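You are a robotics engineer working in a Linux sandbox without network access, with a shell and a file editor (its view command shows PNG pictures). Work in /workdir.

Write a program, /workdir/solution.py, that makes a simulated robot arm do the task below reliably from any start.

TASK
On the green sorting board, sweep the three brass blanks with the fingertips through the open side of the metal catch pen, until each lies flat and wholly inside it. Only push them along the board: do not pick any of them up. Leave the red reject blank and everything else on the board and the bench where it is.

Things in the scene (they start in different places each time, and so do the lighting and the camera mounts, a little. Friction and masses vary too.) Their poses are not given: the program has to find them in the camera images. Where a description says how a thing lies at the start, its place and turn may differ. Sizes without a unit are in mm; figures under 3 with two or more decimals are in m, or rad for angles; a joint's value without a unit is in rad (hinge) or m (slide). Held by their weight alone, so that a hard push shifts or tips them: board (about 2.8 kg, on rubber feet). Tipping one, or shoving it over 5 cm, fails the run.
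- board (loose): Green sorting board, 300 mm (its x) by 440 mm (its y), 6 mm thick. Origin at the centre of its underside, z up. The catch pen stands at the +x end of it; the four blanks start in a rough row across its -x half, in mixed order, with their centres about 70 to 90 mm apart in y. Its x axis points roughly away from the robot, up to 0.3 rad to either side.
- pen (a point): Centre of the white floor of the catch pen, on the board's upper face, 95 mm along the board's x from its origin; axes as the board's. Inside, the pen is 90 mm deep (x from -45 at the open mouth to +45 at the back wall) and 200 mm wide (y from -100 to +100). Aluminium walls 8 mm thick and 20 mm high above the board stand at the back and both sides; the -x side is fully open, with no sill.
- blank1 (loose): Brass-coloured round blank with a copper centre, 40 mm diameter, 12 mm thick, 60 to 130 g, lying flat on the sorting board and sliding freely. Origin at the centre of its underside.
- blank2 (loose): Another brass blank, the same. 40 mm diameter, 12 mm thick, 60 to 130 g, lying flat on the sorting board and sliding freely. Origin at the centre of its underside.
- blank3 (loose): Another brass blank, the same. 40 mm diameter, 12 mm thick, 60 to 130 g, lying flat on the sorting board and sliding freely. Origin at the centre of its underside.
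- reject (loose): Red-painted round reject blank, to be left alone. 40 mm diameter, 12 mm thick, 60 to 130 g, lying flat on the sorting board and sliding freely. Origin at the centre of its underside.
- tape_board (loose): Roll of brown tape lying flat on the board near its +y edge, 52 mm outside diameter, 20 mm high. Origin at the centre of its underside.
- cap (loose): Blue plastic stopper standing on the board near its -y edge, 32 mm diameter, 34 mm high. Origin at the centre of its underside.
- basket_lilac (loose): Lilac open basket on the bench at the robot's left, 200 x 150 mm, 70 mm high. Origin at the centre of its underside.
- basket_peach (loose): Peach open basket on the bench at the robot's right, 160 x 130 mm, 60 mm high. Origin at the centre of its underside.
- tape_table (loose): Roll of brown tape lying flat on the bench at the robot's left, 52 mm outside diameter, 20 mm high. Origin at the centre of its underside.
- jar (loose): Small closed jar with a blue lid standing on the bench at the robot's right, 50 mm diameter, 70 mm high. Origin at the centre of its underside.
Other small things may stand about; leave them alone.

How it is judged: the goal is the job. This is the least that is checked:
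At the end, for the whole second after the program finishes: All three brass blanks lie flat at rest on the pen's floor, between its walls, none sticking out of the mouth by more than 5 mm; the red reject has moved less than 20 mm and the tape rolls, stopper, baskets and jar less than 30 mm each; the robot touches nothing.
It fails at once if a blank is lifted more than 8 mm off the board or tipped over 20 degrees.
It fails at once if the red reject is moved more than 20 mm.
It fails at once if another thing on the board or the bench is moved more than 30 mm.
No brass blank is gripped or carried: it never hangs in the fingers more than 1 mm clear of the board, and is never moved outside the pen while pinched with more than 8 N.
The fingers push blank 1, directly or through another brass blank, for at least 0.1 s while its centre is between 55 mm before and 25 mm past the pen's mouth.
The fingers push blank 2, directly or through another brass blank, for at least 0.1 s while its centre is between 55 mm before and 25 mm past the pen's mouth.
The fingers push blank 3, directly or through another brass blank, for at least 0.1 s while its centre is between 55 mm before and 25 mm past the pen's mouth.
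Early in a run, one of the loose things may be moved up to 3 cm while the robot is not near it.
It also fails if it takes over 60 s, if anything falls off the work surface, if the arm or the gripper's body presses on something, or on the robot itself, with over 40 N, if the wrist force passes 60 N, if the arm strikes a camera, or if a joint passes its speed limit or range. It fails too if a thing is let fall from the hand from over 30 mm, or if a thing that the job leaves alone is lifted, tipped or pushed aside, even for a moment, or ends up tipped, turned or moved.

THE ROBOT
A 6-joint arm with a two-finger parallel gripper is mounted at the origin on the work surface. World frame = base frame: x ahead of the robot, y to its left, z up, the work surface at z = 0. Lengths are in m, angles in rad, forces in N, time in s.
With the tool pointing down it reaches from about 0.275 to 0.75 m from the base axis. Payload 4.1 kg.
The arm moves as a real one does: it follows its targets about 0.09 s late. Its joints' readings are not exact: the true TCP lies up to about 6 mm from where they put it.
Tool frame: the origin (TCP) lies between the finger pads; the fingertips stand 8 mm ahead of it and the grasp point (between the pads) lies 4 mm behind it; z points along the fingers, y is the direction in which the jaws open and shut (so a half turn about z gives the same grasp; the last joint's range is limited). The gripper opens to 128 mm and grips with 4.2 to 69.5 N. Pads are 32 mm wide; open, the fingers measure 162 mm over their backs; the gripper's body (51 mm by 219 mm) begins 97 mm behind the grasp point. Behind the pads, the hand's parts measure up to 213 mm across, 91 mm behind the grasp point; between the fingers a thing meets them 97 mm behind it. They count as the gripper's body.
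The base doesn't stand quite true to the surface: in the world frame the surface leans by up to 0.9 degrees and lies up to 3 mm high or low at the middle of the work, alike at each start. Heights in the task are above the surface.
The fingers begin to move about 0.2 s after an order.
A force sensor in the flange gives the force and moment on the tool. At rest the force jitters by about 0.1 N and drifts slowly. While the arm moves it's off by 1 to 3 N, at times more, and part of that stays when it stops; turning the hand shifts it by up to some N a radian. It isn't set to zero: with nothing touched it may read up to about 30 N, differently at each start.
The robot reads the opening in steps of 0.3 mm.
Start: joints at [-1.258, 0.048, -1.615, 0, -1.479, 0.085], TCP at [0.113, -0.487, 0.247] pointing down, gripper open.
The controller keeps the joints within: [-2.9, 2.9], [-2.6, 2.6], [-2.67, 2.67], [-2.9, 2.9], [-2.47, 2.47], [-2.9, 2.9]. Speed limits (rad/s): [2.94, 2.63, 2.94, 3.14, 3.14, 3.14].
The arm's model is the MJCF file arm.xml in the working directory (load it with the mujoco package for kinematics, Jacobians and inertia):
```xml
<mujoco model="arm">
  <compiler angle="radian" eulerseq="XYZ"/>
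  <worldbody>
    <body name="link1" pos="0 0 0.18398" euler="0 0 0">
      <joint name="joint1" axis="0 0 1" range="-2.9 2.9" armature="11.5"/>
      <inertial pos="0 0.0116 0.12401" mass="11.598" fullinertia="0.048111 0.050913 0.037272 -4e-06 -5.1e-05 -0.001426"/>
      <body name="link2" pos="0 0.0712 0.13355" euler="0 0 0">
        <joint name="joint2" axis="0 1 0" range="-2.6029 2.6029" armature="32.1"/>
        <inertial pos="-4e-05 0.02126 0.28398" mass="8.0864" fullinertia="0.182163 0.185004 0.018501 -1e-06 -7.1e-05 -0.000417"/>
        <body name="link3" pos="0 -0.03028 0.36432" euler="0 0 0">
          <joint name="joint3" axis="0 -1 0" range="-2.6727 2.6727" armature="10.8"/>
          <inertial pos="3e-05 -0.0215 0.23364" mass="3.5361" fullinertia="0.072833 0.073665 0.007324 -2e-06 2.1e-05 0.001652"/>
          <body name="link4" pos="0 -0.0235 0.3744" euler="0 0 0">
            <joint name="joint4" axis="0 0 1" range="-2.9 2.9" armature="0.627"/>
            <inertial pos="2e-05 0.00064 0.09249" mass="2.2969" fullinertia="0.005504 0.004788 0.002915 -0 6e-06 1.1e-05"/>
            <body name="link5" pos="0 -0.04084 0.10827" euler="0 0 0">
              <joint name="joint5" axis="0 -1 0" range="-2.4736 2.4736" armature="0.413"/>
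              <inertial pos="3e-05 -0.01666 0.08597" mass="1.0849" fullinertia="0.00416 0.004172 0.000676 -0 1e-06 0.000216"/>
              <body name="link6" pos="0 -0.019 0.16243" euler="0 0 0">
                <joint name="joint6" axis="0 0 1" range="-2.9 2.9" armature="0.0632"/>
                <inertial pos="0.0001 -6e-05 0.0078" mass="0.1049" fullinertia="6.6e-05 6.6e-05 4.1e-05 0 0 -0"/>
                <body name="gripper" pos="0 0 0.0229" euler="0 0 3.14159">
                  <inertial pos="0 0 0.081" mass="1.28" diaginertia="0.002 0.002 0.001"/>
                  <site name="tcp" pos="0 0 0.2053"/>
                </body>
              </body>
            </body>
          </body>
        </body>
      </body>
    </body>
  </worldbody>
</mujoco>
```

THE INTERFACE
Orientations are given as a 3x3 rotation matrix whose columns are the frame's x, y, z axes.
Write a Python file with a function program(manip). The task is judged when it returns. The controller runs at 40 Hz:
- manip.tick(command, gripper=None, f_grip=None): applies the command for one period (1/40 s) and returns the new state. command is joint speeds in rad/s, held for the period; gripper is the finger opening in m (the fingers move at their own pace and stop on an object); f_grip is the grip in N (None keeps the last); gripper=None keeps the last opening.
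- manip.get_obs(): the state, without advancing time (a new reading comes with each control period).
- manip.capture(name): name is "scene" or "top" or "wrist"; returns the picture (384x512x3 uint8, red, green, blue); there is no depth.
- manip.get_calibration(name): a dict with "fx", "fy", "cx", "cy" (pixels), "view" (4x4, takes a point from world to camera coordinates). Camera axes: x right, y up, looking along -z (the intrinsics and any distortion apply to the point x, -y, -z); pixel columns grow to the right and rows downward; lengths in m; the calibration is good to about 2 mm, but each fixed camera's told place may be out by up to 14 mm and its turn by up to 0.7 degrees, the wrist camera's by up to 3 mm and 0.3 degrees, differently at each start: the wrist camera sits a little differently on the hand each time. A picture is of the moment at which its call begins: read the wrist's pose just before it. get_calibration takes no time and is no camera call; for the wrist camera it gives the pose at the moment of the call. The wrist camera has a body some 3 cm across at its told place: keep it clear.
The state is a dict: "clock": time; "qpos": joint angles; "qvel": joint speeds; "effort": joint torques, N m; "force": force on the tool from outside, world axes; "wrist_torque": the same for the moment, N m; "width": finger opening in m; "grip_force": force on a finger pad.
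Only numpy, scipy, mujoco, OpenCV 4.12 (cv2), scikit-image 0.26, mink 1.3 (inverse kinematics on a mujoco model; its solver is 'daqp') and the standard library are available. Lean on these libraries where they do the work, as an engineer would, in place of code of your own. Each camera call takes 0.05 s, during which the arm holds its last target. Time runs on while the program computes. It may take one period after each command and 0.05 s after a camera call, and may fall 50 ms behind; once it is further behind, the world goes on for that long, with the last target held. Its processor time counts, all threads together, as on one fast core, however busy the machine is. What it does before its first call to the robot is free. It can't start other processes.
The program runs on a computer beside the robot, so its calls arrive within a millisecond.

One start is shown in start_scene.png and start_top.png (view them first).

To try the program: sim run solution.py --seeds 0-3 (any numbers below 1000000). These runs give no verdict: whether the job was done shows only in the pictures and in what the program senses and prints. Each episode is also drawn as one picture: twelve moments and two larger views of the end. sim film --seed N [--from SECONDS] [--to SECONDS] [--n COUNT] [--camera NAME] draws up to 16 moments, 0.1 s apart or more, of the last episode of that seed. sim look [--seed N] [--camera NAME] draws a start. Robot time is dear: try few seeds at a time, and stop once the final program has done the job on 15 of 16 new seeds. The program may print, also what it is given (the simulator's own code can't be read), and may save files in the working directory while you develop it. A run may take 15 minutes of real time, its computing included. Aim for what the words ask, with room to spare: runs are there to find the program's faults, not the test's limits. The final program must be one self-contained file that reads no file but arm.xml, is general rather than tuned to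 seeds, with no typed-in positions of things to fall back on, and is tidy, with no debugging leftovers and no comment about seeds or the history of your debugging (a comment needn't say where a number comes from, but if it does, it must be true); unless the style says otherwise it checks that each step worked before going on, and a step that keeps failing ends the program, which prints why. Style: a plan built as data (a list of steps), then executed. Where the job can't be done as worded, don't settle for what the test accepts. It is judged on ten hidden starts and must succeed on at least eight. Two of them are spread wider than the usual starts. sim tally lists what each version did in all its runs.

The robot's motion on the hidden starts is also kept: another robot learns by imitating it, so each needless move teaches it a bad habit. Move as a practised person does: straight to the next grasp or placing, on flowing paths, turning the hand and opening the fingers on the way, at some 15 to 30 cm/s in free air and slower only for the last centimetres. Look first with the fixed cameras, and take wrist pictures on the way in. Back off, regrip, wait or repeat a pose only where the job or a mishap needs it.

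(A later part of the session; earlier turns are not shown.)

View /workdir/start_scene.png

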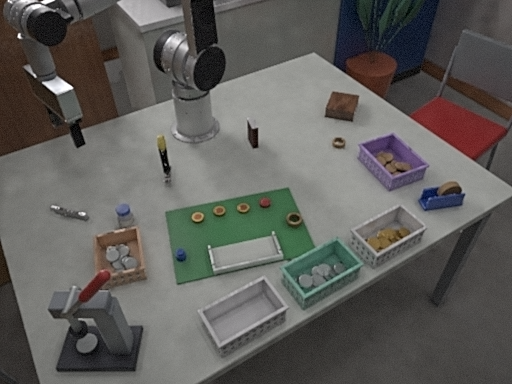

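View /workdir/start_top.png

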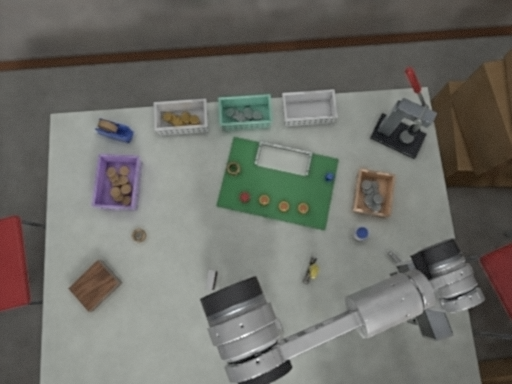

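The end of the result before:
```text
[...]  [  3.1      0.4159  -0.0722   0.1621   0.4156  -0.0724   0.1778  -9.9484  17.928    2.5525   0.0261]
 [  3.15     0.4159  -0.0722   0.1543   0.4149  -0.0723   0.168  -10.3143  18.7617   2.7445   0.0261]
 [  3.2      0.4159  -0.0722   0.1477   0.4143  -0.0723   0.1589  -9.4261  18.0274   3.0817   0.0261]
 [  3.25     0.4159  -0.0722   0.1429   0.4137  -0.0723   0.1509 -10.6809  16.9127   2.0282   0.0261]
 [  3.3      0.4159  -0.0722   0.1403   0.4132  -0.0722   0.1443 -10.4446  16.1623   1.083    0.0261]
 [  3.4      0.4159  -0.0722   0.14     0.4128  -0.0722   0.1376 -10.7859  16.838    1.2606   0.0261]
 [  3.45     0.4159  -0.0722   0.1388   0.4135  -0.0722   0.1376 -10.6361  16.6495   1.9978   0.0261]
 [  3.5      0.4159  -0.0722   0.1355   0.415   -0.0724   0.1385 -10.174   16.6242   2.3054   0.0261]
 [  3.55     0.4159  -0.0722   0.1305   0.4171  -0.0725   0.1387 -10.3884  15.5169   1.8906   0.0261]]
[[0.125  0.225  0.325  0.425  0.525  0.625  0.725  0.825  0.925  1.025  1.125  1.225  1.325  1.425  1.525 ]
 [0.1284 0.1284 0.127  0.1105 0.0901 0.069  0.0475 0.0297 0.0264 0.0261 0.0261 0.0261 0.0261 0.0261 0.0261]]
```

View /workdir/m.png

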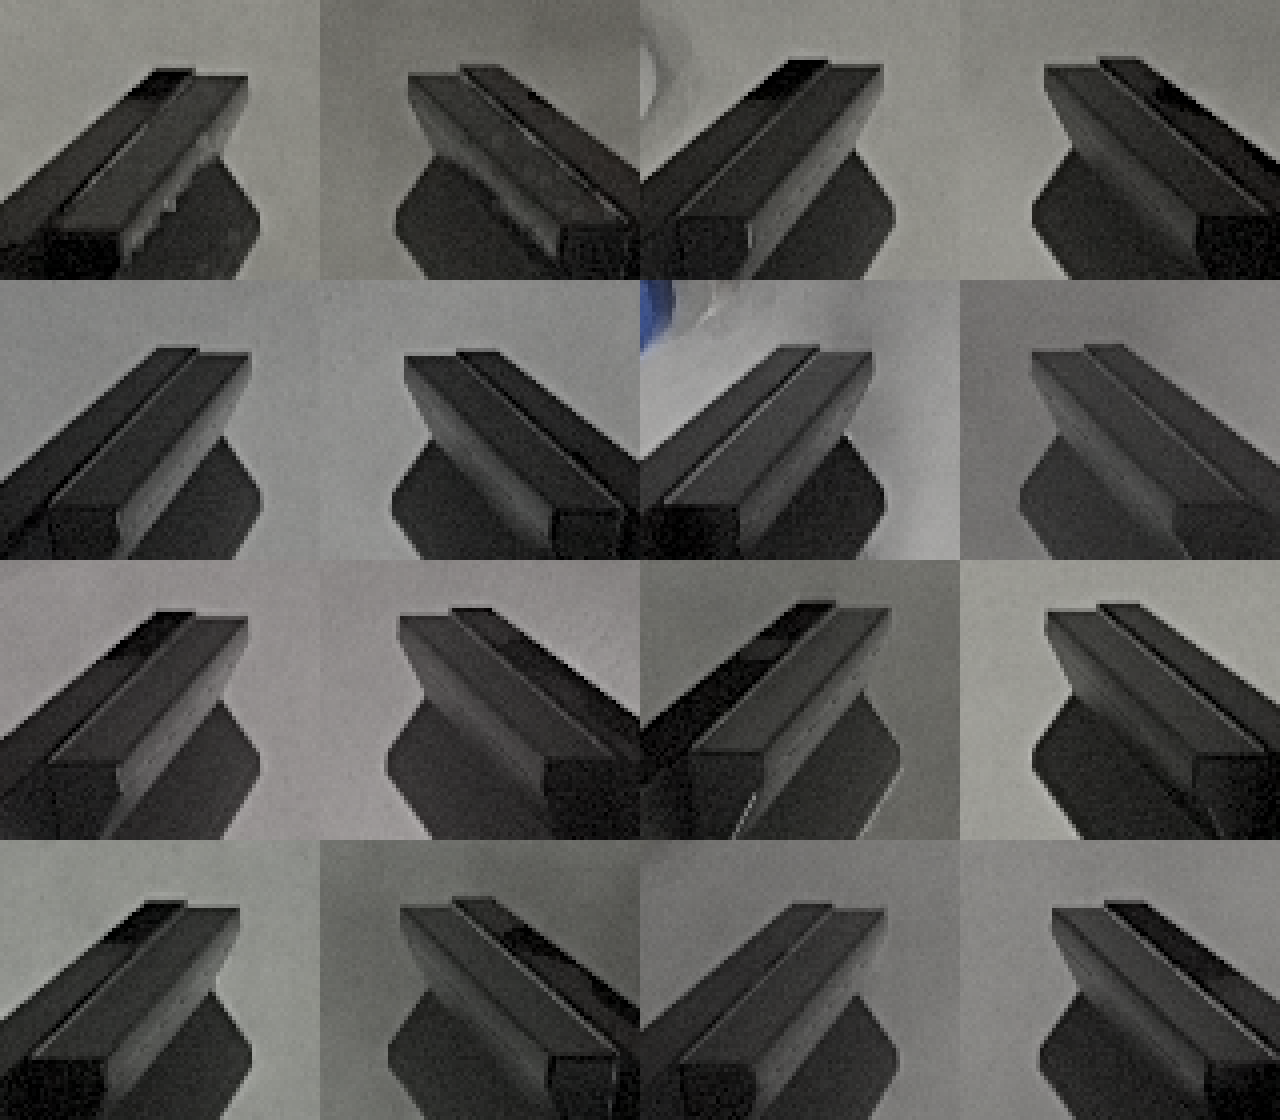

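```bash
cd /workdir; cat > solution.py <<'E'
"""Sweep the three brass blanks into the catch pen with the fingertips.

The fingers, a little apart, form a cradle that keeps a round blank centred while
it is pushed. The top camera gives the rough layout; wrist pictures taken on the
way refine the board's pose (height and lean included) and the blanks' places.

Hand poses are rows (x, y, z, yaw) of the TCP with the tool pointing down. The
"board frame" has its origin at the centre of the board's upper face.
"""
from dataclasses import dataclass
from itertools import product

import cv2
import mink
import mujoco
import numpy as np
from scipy.optimize import least_squares, linear_sum_assignment
from scipy.spatial.transform import Rotation

DT = 1 / 40

# Board, pen and blanks (m).
BOARD_HALF = np.array([0.150, 0.220])
BOARD_THICKNESS = 0.006
PEN_MOUTH, PEN_CENTRE, PEN_BACK = 0.050, 0.095, 0.140
PEN_HALF_WIDTH, PEN_WALL = 0.100, 0.008
BLANK_RADIUS, BLANK_HEIGHT = 0.020, 0.012
SLOTS = (0.057, 0.0, -0.057)        # y of the blanks' places in the pen

# Fingers (m).
TIP_AHEAD = 0.008
PAD_HALF_WIDTH, FINGER_THICKNESS = 0.016, 0.017
GAPS = (0.024, 0.012)               # usual cradle, and a narrow one for tight places

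# Fingertip heights above the board (m).
SWEEP_HEIGHT, HOVER_HEIGHT, SURVEY_HEIGHT = 0.005, 0.060, 0.190
RUN_UP = 0.014                      # the fingers come down this far behind a blank

# Speeds (m/s), accelerations (m/s^2), turn rate (rad/s) and force (N).
FREE_SPEED, SWEEP_SPEED, LOOK_SPEED, CONTACT_SPEED = 0.30, 0.14, 0.12, 0.05
FREE_ACCEL, LOW_ACCEL = 0.8, 0.3
TURN_RATE = 1.0
FORCE_LIMIT = 10.0

MAX_FAILURES = 4
TIME_LIMIT = 50.0

# Maps of the board: columns run along its x, rows along its y.
CELL = 0.001
MAP_ORIGIN = np.array([-0.200, -0.250])
MAP_SIZE = (380, 500)
MAP_X, MAP_Y = np.meshgrid(*(o + CELL * np.arange(n) for o, n in zip(MAP_ORIGIN, MAP_SIZE)))
OPEN_BOARD = ((abs(MAP_X) < BOARD_HALF[0] - 0.008) & (abs(MAP_Y) < BOARD_HALF[1] - 0.008)
              & ((MAP_X < PEN_MOUTH - 0.015) | (abs(MAP_Y) > PEN_HALF_WIDTH + 0.040)))
PEN_WALLS = ((MAP_X >= PEN_MOUTH) & (MAP_X <= PEN_BACK + PEN_WALL)
             & (abs(MAP_Y) <= PEN_HALF_WIDTH + PEN_WALL)
             & ((MAP_X >= PEN_BACK) | (abs(MAP_Y) >= PEN_HALF_WIDTH)))

# Outline of the nearly closed hand in the wrist picture (column, row).
HAND_OUTLINE = np.array([(0, 384), (0, 302), (80, 302), (95, 278), (175, 278), (208, 205),
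                         (309, 205), (352, 278), (435, 278), (450, 302), (512, 302), (512, 384)])

UNSEEN, PLAIN, GREEN, BRASS, COLOURED = range(5)


class StepFailed(Exception):
    """A step did not do what it was meant to."""


# ---------------------------------------------------------------- seeing

class Picture:
    """A camera picture with its calibration and a colour class for each pixel."""

    def __init__(self, rgb, calibration, shows_hand):
        self.view = np.asarray(calibration["view"])
        self.intrinsics = np.array([[calibration["fx"], 0, -calibration["cx"]],
                                    [0, -calibration["fy"], -calibration["cy"]],
                                    [0, 0, -1]])
        self.greenness = rgb.astype(np.float32) @ np.float32([-0.5, 1, -0.5])
        smooth = cv2.GaussianBlur(rgb, (3, 3), 0.6)
        hue, saturation, value = cv2.split(cv2.cvtColor(smooth, cv2.COLOR_RGB2HSV))
        vivid = (saturation > 65) & (value > 30)
        self.classes = np.full(hue.shape, PLAIN, np.uint8)
        self.classes[vivid] = COLOURED
        self.classes[vivid & (hue >= 5) & (hue < 42)] = BRASS
        self.classes[(saturation > 45) & (hue >= 48) & (hue <= 74)] = GREEN
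        if shows_hand:
            cv2.fillPoly(self.classes, [HAND_OUTLINE], UNSEEN)

    def homography(self, frame, height=0.0):
        """From (x, y) in the plane z = height of a frame to pixels."""
        plane = np.array([[1, 0, 0], [0, 1, 0], [0, 0, height], [0, 0, 1]])
        return self.intrinsics @ (self.view @ frame @ plane)[:3]

    def class_map(self, frame, height):
        """The colour classes laid onto the board's map at a height above its face."""
        cells = np.array([[CELL, 0, MAP_ORIGIN[0]], [0, CELL, MAP_ORIGIN[1]], [0, 0, 1]])
        return cv2.warpPerspective(self.classes, self.homography(frame, height) @ cells, MAP_SIZE,
                                   flags=cv2.INTER_NEAREST | cv2.WARP_INVERSE_MAP)


def warp(homography, points):
    flat = np.asarray(points, float).reshape(-1, 1, 2)
    return cv2.perspectiveTransform(flat, homography).reshape(np.shape(points))


def frame_of(pose):
    """4x4 frame of a board pose (x, y, z, lean about x, lean about y, yaw)."""
    frame = np.eye(4)
    frame[:3, :3] = Rotation.from_euler("zyx", pose[[5, 4, 3]]).as_matrix()
    frame[:3, 3] = pose[:3]
    return frame


def green_edges():
    """Points on the edges of the board's green face, and their outward normals."""
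    x, y = BOARD_HALF - 0.012
    lines = [((-BOARD_HALF[0], -y), (-BOARD_HALF[0], y), (-1, 0), 40),
             ((PEN_MOUTH, -0.09), (PEN_MOUTH, 0.09), (1, 0), 20)]
    for side in (-1, 1):
        lines += [((-x, side * BOARD_HALF[1]), (x, side * BOARD_HALF[1]), (0, side), 30),
                  ((BOARD_HALF[0], side * 0.14), (BOARD_HALF[0], side * y), (1, 0), 8)]
    return (np.vstack([np.linspace(a, b, n) for a, b, _, n in lines]),
            np.vstack([np.tile(normal, (n, 1)) for _, _, normal, n in lines]).astype(float))


EDGE_POINTS, EDGE_NORMALS = green_edges()


def find_edges(picture, frame, reach):
    """Search across the expected edges; return which were found, and at what pixels."""
    step, window = 0.001, 6
    count = round(reach / step) + window
    offsets = step * np.arange(-count, count + 1)
    homography = picture.homography(frame)
    pixels = warp(homography, EDGE_POINTS[:, None] + offsets[:, None] * EDGE_NORMALS[:, None])
    pixels = pixels.astype(np.float32)
    level = cv2.remap(picture.greenness, pixels, None, cv2.INTER_LINEAR)
    classes = cv2.remap(picture.classes, pixels, None, cv2.INTER_NEAREST)
    drop = level[:, :-4] - level[:, 4:]
    drop = drop[:, window - 2:-(window - 2)]
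    drop[(classes[:, :-2 * window] != GREEN) | (classes[:, 2 * window:] != PLAIN)] = 0
    centre = drop.argmax(axis=1) + window
    rows = np.arange(len(centre))[:, None]
    profile = level[rows, centre[:, None] + np.arange(-window, window + 1)]
    inner, outer = profile[:, :2].mean(axis=1), profile[:, -2:].mean(axis=1)
    found = drop.max(axis=1) > 6
    found &= inner - outer > 12
    green_share = (profile[found, 2:-2] - outer[found, None]) / (inner - outer)[found, None]
    shift = offsets[centre[found]] + step * (green_share - 0.5).sum(axis=1)
    return found, warp(homography, EDGE_POINTS[found] + shift[:, None] * EDGE_NORMALS[found])


def fit_board(picture, pose, covariance, reach):
    """Update the board's pose and its covariance from the edges in a picture."""
    weight = np.linalg.inv(np.linalg.cholesky(covariance))
    estimate, noise = pose, 0.001
    for search, tolerance in ((reach, 4.0), (0.006, 0.7)):
        found, pixels = find_edges(picture, frame_of(estimate), search)
        if found.sum() < 10:
            raise StepFailed("the board's edges are not in the picture")

        def residuals(trial):
            points = warp(np.linalg.inv(picture.homography(frame_of(trial))), pixels)
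            error = ((points - EDGE_POINTS[found]) * EDGE_NORMALS[found]).sum(axis=1) / noise
            robust = error / (1 + (error / tolerance) ** 2) ** 0.25
            return np.r_[robust, weight @ (trial - pose)]

        fit = least_squares(residuals, estimate, method="lm", xtol=1e-5, ftol=1e-4, max_nfev=70)
        estimate = fit.x
    return estimate, np.linalg.inv(fit.jac.T @ fit.jac)


def rough_board_pose(picture):
    """Pose of the green patch that is most like the board in size."""
    to_bench = np.linalg.inv(picture.homography(np.eye(4), BOARD_THICKNESS))
    green = cv2.morphologyEx(np.uint8(picture.classes == GREEN), cv2.MORPH_OPEN, np.ones((3, 3)))
    outlines, _ = cv2.findContours(green, cv2.RETR_EXTERNAL, cv2.CHAIN_APPROX_SIMPLE)
    boxes = [cv2.minAreaRect(np.float32(warp(to_bench, outline))) for outline in outlines]
    misfits = [np.abs(np.sort(size) - 2 * BOARD_HALF).max() for _, size, _ in boxes]
    if min(misfits, default=np.inf) > 0.08:
        raise StepFailed("no green board in the picture")
    centre, size, degrees = boxes[np.argmin(misfits)]
    yaw = np.radians(degrees + (90 if size[0] > size[1] else 0))
    return np.array([*centre, BOARD_THICKNESS, 0, 0, (yaw + np.pi / 2) % np.pi - np.pi / 2])


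def disc_kernel(radius):
    size = 2 * round(radius / CELL) + 1
    return cv2.getStructuringElement(cv2.MORPH_ELLIPSE, (size, size))


def cell_of(point):
    return tuple(int(c) for c in np.round((point - MAP_ORIGIN) / CELL))


def find_blanks(classes):
    """Centres of the solid brass discs on a class map (a roll of tape is hollow)."""
    brass = cv2.morphologyEx(np.uint8(classes == BRASS), cv2.MORPH_CLOSE, disc_kernel(0.002))
    votes = np.where(brass, 1, np.where(classes == UNSEEN, 0, -1)).astype(np.float32)
    kernel = cv2.GaussianBlur(np.pad(disc_kernel(BLANK_RADIUS), 6).astype(np.float32), (0, 0), 2)
    score = cv2.filter2D(votes, -1, kernel / kernel.sum())
    to_green = cv2.distanceTransform(np.uint8(classes != GREEN), cv2.DIST_L2, 3) * CELL
    centres = []
    while True:
        _, best, _, peak = cv2.minMaxLoc(score)
        if best < 0.4:
            return np.reshape(centres, (-1, 2))
        cv2.circle(score, peak, round(1.6 * BLANK_RADIUS / CELL), -1, cv2.FILLED)
        centre = MAP_ORIGIN + CELL * np.array(peak)
        if to_green[peak[::-1]] > 0.7 * BLANK_RADIUS and np.all(abs(centre) < BOARD_HALF):
            centres.append(centre)


def in_pen(centre, margin=0.004):
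    return (PEN_MOUTH + BLANK_RADIUS + margin < centre[0] < PEN_BACK
            and abs(centre[1]) < PEN_HALF_WIDTH)


class Scene:
    """What is known of the board, the brass blanks and the things to keep clear of."""

    PLACE_SPREAD = np.array([0.03, 0.03, 0, 0, 0, 0.05])
    FACE_SPREAD = np.array([0, 0, 0.006, 0.009, 0.009, 0])
    FACE_DRIFT = np.array([0, 0, 0.0005, 0.001, 0.001, 0])

    def __init__(self, overview):
        flat = np.diag((self.PLACE_SPREAD + self.FACE_DRIFT / 10) ** 2)
        self.pose, _ = fit_board(overview, rough_board_pose(overview), flat, 0.03)
        self.covariance = np.diag(self.FACE_SPREAD ** 2)
        self.frame = frame_of(self.pose)
        blanks = find_blanks(overview.class_map(self.frame, 0.75 * BLANK_HEIGHT))
        if len(blanks) != len(SLOTS):
            raise StepFailed(f"{len(blanks)} brass blanks seen on the board")
        self.blanks = blanks[np.argsort(-blanks[:, 1])]
        self.clutter = np.zeros(MAP_X.shape, bool)
        self._map_clutter(overview, blanks)

    def update(self, picture, reach=0.07):
        """Take in a wrist picture; return the numbers of the blanks seen in it."""
        loosened = self.covariance + np.diag((self.PLACE_SPREAD + self.FACE_DRIFT) ** 2)
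        self.pose, self.covariance = fit_board(picture, self.pose, loosened, reach)
        self.frame = frame_of(self.pose)
        found = find_blanks(picture.class_map(self.frame, 0.75 * BLANK_HEIGHT))
        distance = np.linalg.norm(self.blanks[:, None] - found, axis=2)
        everything = len(found) == len(self.blanks)
        seen = set()
        for blank, match in zip(*linear_sum_assignment(distance)):
            if everything or distance[blank, match] < 0.045:
                self.blanks[blank] = found[match]
                seen.add(blank)
        self._map_clutter(picture, found)
        return seen

    def _map_clutter(self, picture, blanks):
        classes = picture.class_map(self.frame, BLANK_HEIGHT / 2)
        solid = np.uint8((classes >= BRASS) | (OPEN_BOARD & (classes == PLAIN)))
        for centre in np.vstack([blanks, self.blanks]):
            cv2.circle(solid, cell_of(centre), round(1.2 * BLANK_RADIUS / CELL), 0, cv2.FILLED)
        solid = cv2.morphologyEx(solid, cv2.MORPH_OPEN, disc_kernel(0.003))
        self.clutter = np.where(classes == UNSEEN, self.clutter, solid > 0)

    def free_space(self, blank):
        """Map of the distance to the nearest thing other than this blank."""
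        free = np.uint8(~(self.clutter | PEN_WALLS))
        for other in np.delete(self.blanks, blank, axis=0):
            cv2.circle(free, cell_of(other), round(BLANK_RADIUS / CELL), 0, cv2.FILLED)
        return cv2.distanceTransform(free, cv2.DIST_L2, 5) * CELL

    def hand_poses(self, xy, height, heading):
        """World hand poses from fingertip places and headings in the board frame."""
        x, y, z, heading = np.broadcast_arrays(xy[..., 0], xy[..., 1], height + TIP_AHEAD, heading)
        position = np.stack([x, y, z], axis=-1) @ self.frame[:3, :3].T + self.frame[:3, 3]
        return np.concatenate([position, heading[..., None] + self.pose[5]], axis=-1)

    def height_of(self, poses):
        """Fingertip height above the board's face."""
        return (poses[..., :3] - self.frame[:3, 3]) @ self.frame[:3, 2] - TIP_AHEAD


# ---------------------------------------------------------------- planning

def bezier(a, b, c, d, count=60):
    """Points of a cubic Bezier curve, along the second last axis."""
    t = np.linspace(0, 1, count)[:, None]
    a, b, c, d = (np.asarray(p)[..., None, :] for p in (a, b, c, d))
    return (1 - t) ** 3 * a + 3 * t * (1 - t) ** 2 * b + 3 * t ** 2 * (1 - t) * c + t ** 3 * d


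def direction(angle):
    return np.stack([np.cos(angle), np.sin(angle)], axis=-1)


def cradle_offset(gap):
    """How far a cradled blank's centre lies ahead of the TCP."""
    return PAD_HALF_WIDTH + np.sqrt(BLANK_RADIUS ** 2 - (gap / 2) ** 2)


@dataclass
class Stroke:
    """One push, in the board frame."""
    track: np.ndarray       # the TCP's places, from first contact to the end
    headings: np.ndarray
    gap: float
    goal: np.ndarray        # where the blank ends

    def behind(self, distance):
        return self.track[0] - distance * direction(self.headings[0])


def plan_stroke(scene, blank):
    """The gentlest curve into the pen that keeps the blank and the fingers clear."""
    start, space = scene.blanks[blank], scene.free_space(blank)
    slots = SLOTS[blank] + np.array([0, -0.008, 0.008])
    options = np.array(list(product(slots, np.radians(np.arange(-50, 51, 10)), (0.3, 0.5))))
    slot, first_heading, run_in = options.T
    goal = np.stack([np.full_like(slot, PEN_CENTRE), slot], axis=-1)
    span = np.linalg.norm(goal - start, axis=1, keepdims=True)
    handles = (start + 0.3 * span * direction(first_heading), goal - run_in[:, None] * span * [1, 0])

    def curves(rows, count):
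        centres = bezier(start, handles[0][rows], handles[1][rows], goal[rows], count)
        tangent = np.gradient(centres, axis=-2, edge_order=2)
        return centres, np.arctan2(tangent[..., 1], tangent[..., 0])

    def room(points):
        column, row = np.moveaxis(np.rint((points - MAP_ORIGIN) / CELL).astype(int), -1, 0)
        return space[row.clip(0, MAP_SIZE[1] - 1), column.clip(0, MAP_SIZE[0] - 1)]

    centres, headings = curves(slice(None), 30)
    turning = np.abs(np.diff(headings)).sum(axis=1)
    blank_room = room(centres) - BLANK_RADIUS
    # Getting away from a close neighbour is fine: only closing in on one counts.
    blank_room = np.where(blank_room < blank_room[:, :1] - CELL, blank_room, np.inf)
    run_up = start - RUN_UP * direction(headings[:, :1])
    centres = np.concatenate([run_up, centres], axis=1)
    headings = np.concatenate([headings[:, :1], headings], axis=1)
    ahead, aside = direction(headings), direction(headings + np.pi / 2)
    clearances = []
    for gap in GAPS:
        corners = product((-PAD_HALF_WIDTH, 0, PAD_HALF_WIDTH), (-1, 0, 1))
        finger_room = [room(centres + (x - cradle_offset(gap)) * ahead
                            + side * (gap / 2 + FINGER_THICKNESS) * aside).min(axis=1)
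                       for x, side in corners]
        clearances.append(np.min([blank_room.min(axis=1), *finger_room], axis=0))
    clearances = np.array(clearances)
    cost = (np.maximum(0.012 - clearances, 0) / 0.004) ** 2 + turning
    cost += abs(slot - SLOTS[blank]) / 0.03 + 2.0 * np.arange(len(GAPS))[:, None]
    narrow, best = np.unravel_index(cost.argmin(), cost.shape)
    if clearances[narrow, best] < 0.002:
        raise StepFailed(f"no clear way into the pen for blank {blank + 1}")
    centres, headings = curves(best, 80)
    track = centres - cradle_offset(GAPS[narrow]) * direction(headings)
    return Stroke(track, headings, GAPS[narrow], goal[best])


def flight(start, leave, arrive, end):
    """A curve between hand poses; leave and arrive are its tangents (x, y, z) at the ends."""
    return bezier(start, start + np.r_[leave, 0], end - np.r_[arrive, 0], end)


def time_path(path, speed_caps, accelerations, first_speed, last_speed):
    """Sample a path once a period, as fast as its speed and acceleration limits allow."""
    delta = np.diff(path, axis=0)
    lengths = np.linalg.norm(delta[:, :3], axis=1) + 1e-9
    bend = np.linalg.norm(np.diff(delta[:, :3] / lengths[:, None], axis=0), axis=1)
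    curvature = np.pad(2 * bend / (lengths[1:] + lengths[:-1]), 1, "edge")
    turn = np.pad(abs(delta[:, 3]) / lengths, (0, 1), "edge")
    speed = np.min([np.broadcast_to(speed_caps, len(path)),
                    np.sqrt(accelerations / (curvature + 1e-9)), TURN_RATE / (turn + 1e-9)], axis=0)
    speed[0], speed[-1] = first_speed, min(speed[-1], last_speed)
    for i, length in enumerate(lengths):
        speed[i + 1] = min(speed[i + 1], np.sqrt(speed[i] ** 2 + 2 * accelerations[i] * length))
    for i, length in reversed(list(enumerate(lengths))):
        speed[i] = min(speed[i], np.sqrt(speed[i + 1] ** 2 + 2 * accelerations[i] * length))
    times = np.r_[0, np.cumsum(2 * lengths / (speed[1:] + speed[:-1]))]
    ticks = np.linspace(0, times[-1], int(np.ceil(times[-1] / DT)) + 1)[1:]
    return np.stack([np.interp(ticks, times, column) for column in path.T], axis=1)


# ---------------------------------------------------------------- moving

class Arm:
    """Follows hand poses, keeping track of the pose and velocity last commanded."""

    def __init__(self, manip):
        model = mujoco.MjModel.from_xml_path("arm.xml")
        self.manip = manip
        self.target, self.measured = mink.Configuration(model), mink.Configuration(model)
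        self.task = mink.FrameTask("tcp", "site", position_cost=1.0, orientation_cost=1.0)
        self.limits = [mink.ConfigurationLimit(model),
                       mink.VelocityLimit(model, {model.joint(j).name: 2.0 for j in range(6)})]
        self.state = manip.get_obs()
        self.target.update(self.state["qpos"])
        self.pose, self.velocity = self.measured_pose(), np.zeros(3)
        self.gap = None

    def measured_pose(self):
        self.measured.update(self.state["qpos"])
        frame = self.measured.get_transform_frame_to_world("tcp", "site").as_matrix()
        return np.r_[frame[:3, 3], np.arctan2(frame[1, 0], frame[0, 0])]

    def command(self, pose):
        rotation = mink.SO3.from_rpy_radians(np.pi, 0, pose[3])
        self.task.set_target(mink.SE3.from_rotation_and_translation(rotation, pose[:3]))
        speeds = mink.solve_ik(self.target, [self.task], DT, "daqp", 1e-8, limits=self.limits)
        self.target.integrate_inplace(speeds, DT)
        self.state = self.manip.tick(speeds, gripper=self.gap)
        self.pose, self.velocity = pose, (pose - self.pose)[:3] / DT

    def follow(self, poses, guarded=False):
        """Run through the poses; when guarded, give way and fail on meeting a force."""
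        usual = np.array(self.state["force"])
        for pose in poses:
            self.command(pose)
            force = self.state["force"] - usual
            usual += 0.05 * force
            if guarded and np.linalg.norm(force) > FORCE_LIMIT:
                self.command(self.measured_pose() + np.r_[0.002 * force / np.linalg.norm(force), 0])
                self.hold(0.2)
                raise StepFailed(f"the fingers met a force of {np.round(force)} N")

    def hold(self, seconds):
        self.follow([self.pose] * round(seconds / DT))

    def picture(self, camera):
        calibration = self.manip.get_calibration(camera)
        return Picture(self.manip.capture(camera), calibration, shows_hand=camera == "wrist")


# ---------------------------------------------------------------- the job

class Job:
    """The steps that a plan is made of."""

    def __init__(self, manip):
        self.arm = Arm(manip)
        self.scene = None
        self.stroke = None

    def _travel(self, path, speed_caps, last_speed, guarded=False):
        heights = self.scene.height_of(path)
        accelerations = np.interp(heights, (0.02, 0.08), (LOW_ACCEL, FREE_ACCEL))
        first_speed = np.linalg.norm(self.arm.velocity)
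        self.arm.follow(time_path(path, speed_caps, accelerations, first_speed, last_speed), guarded)

    def _departure(self, length):
        """Tangent to set off on: the present motion, or else back and up from the board."""
        speed = np.linalg.norm(self.arm.velocity)
        if speed > 0.02:
            return length * self.arm.velocity / speed
        return length * np.r_[-0.5 * direction(self.arm.pose[3]), 0.87]

    def _aim(self, blank):
        self.stroke = plan_stroke(self.scene, blank)
        self.arm.gap = self.stroke.gap

    def _hover_pose(self):
        return self.scene.hand_poses(self.stroke.behind(RUN_UP), HOVER_HEIGHT, self.stroke.headings[0])

    def find_layout(self):
        self.scene = Scene(self.arm.picture("top"))

    def fly_in(self, blank):
        """Swing in high over the bench, picturing the whole board on the way to a blank."""
        self._aim(blank)
        start, hover = self.arm.pose, self._hover_pose()
        lookout = self.scene.hand_poses(np.array([-0.115, -0.04]), SURVEY_HEIGHT, 0.0)
        lookout[3] = (lookout[3] + hover[3]) / 2
        onward = hover[:3] - lookout[:3] + [0, 0, 0.05]
        path = flight(start, (lookout - start)[:3] * [0.45, 0.25, 0],
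                      0.08 * onward / np.linalg.norm(onward), lookout)
        self._travel(path, FREE_SPEED, 1.5 * LOOK_SPEED)
        self.scene.update(self.arm.picture("wrist"))

    def approach(self, blank):
        """Curve over to a point above the place behind the blank, and sight the blank."""
        self._aim(blank)
        start, hover = self.arm.pose, self._hover_pose()
        span = np.linalg.norm((hover - start)[:3])
        path = flight(start, self._departure(min(0.35 * span, 0.08)), [0, 0, -0.035], hover)
        self._travel(path, FREE_SPEED, LOOK_SPEED)
        if blank not in self.scene.update(self.arm.picture("wrist"), reach=0.04):
            raise StepFailed(f"blank {blank + 1} is not where it was")

    def sweep(self, blank):
        """Come down behind the blank and push it into the pen in one stroke."""
        self._aim(blank)
        stroke, scene = self.stroke, self.scene

        def behind(distance, height):
            return scene.hand_poses(stroke.behind(distance), height, stroke.headings[0])

        level_with_top = behind(RUN_UP, BLANK_HEIGHT + 0.008)
        descent = flight(self.arm.pose, self._departure(0.012), [0, 0, -0.012], level_with_top)
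        landing = bezier(level_with_top, behind(RUN_UP, SWEEP_HEIGHT + 0.005),
                         behind(0.7 * RUN_UP, SWEEP_HEIGHT), behind(0, SWEEP_HEIGHT), 30)
        push = scene.hand_poses(stroke.track, SWEEP_HEIGHT, stroke.headings)
        path = np.vstack([descent[:-1], landing[:-1], push])
        near_contact = np.linalg.norm((path - push[0])[:, :3], axis=1) < 0.006
        self._travel(path, np.where(near_contact, CONTACT_SPEED, SWEEP_SPEED), 0.0, guarded=True)

    def check_blank(self, blank):
        seen = self.scene.update(self.arm.picture("wrist"), reach=0.02)
        if blank not in seen or not in_pen(self.scene.blanks[blank]):
            raise StepFailed(f"blank {blank + 1} did not reach the pen")

    def withdraw(self):
        """Back away from the pen and up."""
        start = self.arm.pose
        end = start + np.r_[-0.035 * direction(start[3]), 0.07, 0]
        self._travel(flight(start, self._departure(0.025), [0, 0, 0.025], end), FREE_SPEED, 0.0)

    def check_all(self):
        seen = self.scene.update(self.arm.picture("wrist"), reach=0.02)
        if len(seen) < len(SLOTS) or not all(map(in_pen, self.scene.blanks)):
            raise StepFailed("not all the blanks are seen in the pen")

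    def survey(self):
        """After a mishap: rise to where the whole board is in view and find the blanks again."""
        lookout = self.scene.hand_poses(np.array([-0.085, 0.0]), SURVEY_HEIGHT + 0.07, 0.0)
        path = flight(self.arm.pose, self._departure(0.04), [0, 0, 0.04], lookout)
        self._travel(path, FREE_SPEED, 0.0)
        self.arm.hold(0.15)
        if len(self.scene.update(self.arm.picture("wrist"))) < len(SLOTS):
            raise StepFailed("a blank is out of sight")


def sweeping_steps(blanks):
    steps = [(step, blank) for blank in blanks for step in (Job.approach, Job.sweep, Job.check_blank)]
    return steps + [(Job.withdraw,), (Job.check_all,)] if steps else []


def program(manip):
    job = Job(manip)
    plan = [(Job.find_layout,), (Job.fly_in, 0), *sweeping_steps(range(len(SLOTS)))]
    failures = 0
    while plan:
        step, *arguments = plan.pop(0)
        try:
            step(job, *arguments)
        except StepFailed as failure:
            failures += 1
            print(f"{step.__name__} failed: {failure}")
            if failures >= MAX_FAILURES or job.arm.state["clock"] > TIME_LIMIT:
                print("Giving up.")
                return
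            plan = [(step,), *plan] if job.scene is None else [(Job.survey,)]
        else:
            if step is Job.survey:
                plan = sweeping_steps([b for b, at in enumerate(job.scene.blanks) if not in_pen(at)])
    print("All three blanks are in the pen.")
E
cat > off.py <<'E'
import solution as S, pickle, glob, numpy as np, time, cv2
np.set_printoptions(precision=4,suppress=True,linewidth=170)
pal=np.uint8([[0,0,0],[128,128,128],[0,160,0],[0,180,255],[255,0,255]])
o=[]
for f in sorted(glob.glob('d/s*')):
    d=pickle.load(open(f,'rb'));t=time.process_time()
    p=S.Picture(*d['top'],False);sc=S.Scene(p);t1=time.process_time()
    st=[S.plan_stroke(sc,i) for i in range(3)]
    print(sc.pose,sc.blanks.ravel(),[(round(np.degrees(s.headings[0])),s.gap,s.goal[1]) for s in st],round(t1-t,3),round((time.process_time()-t1)/3,3))
    im=pal[p.class_map(sc.frame,.009)];im[sc.clutter]//=2
    for s in st:cv2.polylines(im,[np.int32([S.cell_of(x) for x in s.track])],False,(255,255,255))
    o.append(im)
cv2.imwrite('m.png',np.vstack([np.hstack(o[:4]),np.hstack(o[4:8])]))
E=pickle.load(open('d/e0.pkl','rb'));sc=S.Scene(S.Picture(*E['pics'][0][1:3],False));o=[]
for n,im,c,q,x in E['pics']:
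    if n!='wrist':continue
    t=time.process_time();p=S.Picture(im,c,True);seen=sc.update(p)
    print(sc.pose,sc.blanks.ravel(),seen,'touch',sc.height_of(np.array(E['touch']))*1e3,round(time.process_time()-t,3))
    im=pal[p.class_map(sc.frame,.009)];im[sc.clutter]//=2;o.append(im)
o=[o[i] for i in (0,1,2,4,6,8,12,13)]
cv2.imwrite('m2.png',np.vstack([np.hstack(o[:4]),np.hstack(o[4:8])]))
E
python off.py
```

View /workdir/m.png

View /workdir/m2.png

```text
Traceback (most recent call last):
  File "/workdir/off.py", line 7, in <module>
    p=S.Picture(*d['top'],False);sc=S.Scene(p);t1=time.process_time()
                                    ~~~~~~~^^^
  File "/workdir/solution.py", line 235, in __init__
    raise StepFailed(f"{len(blanks)} brass blanks seen on the board")
solution.StepFailed: 5 brass blanks seen on the board
```

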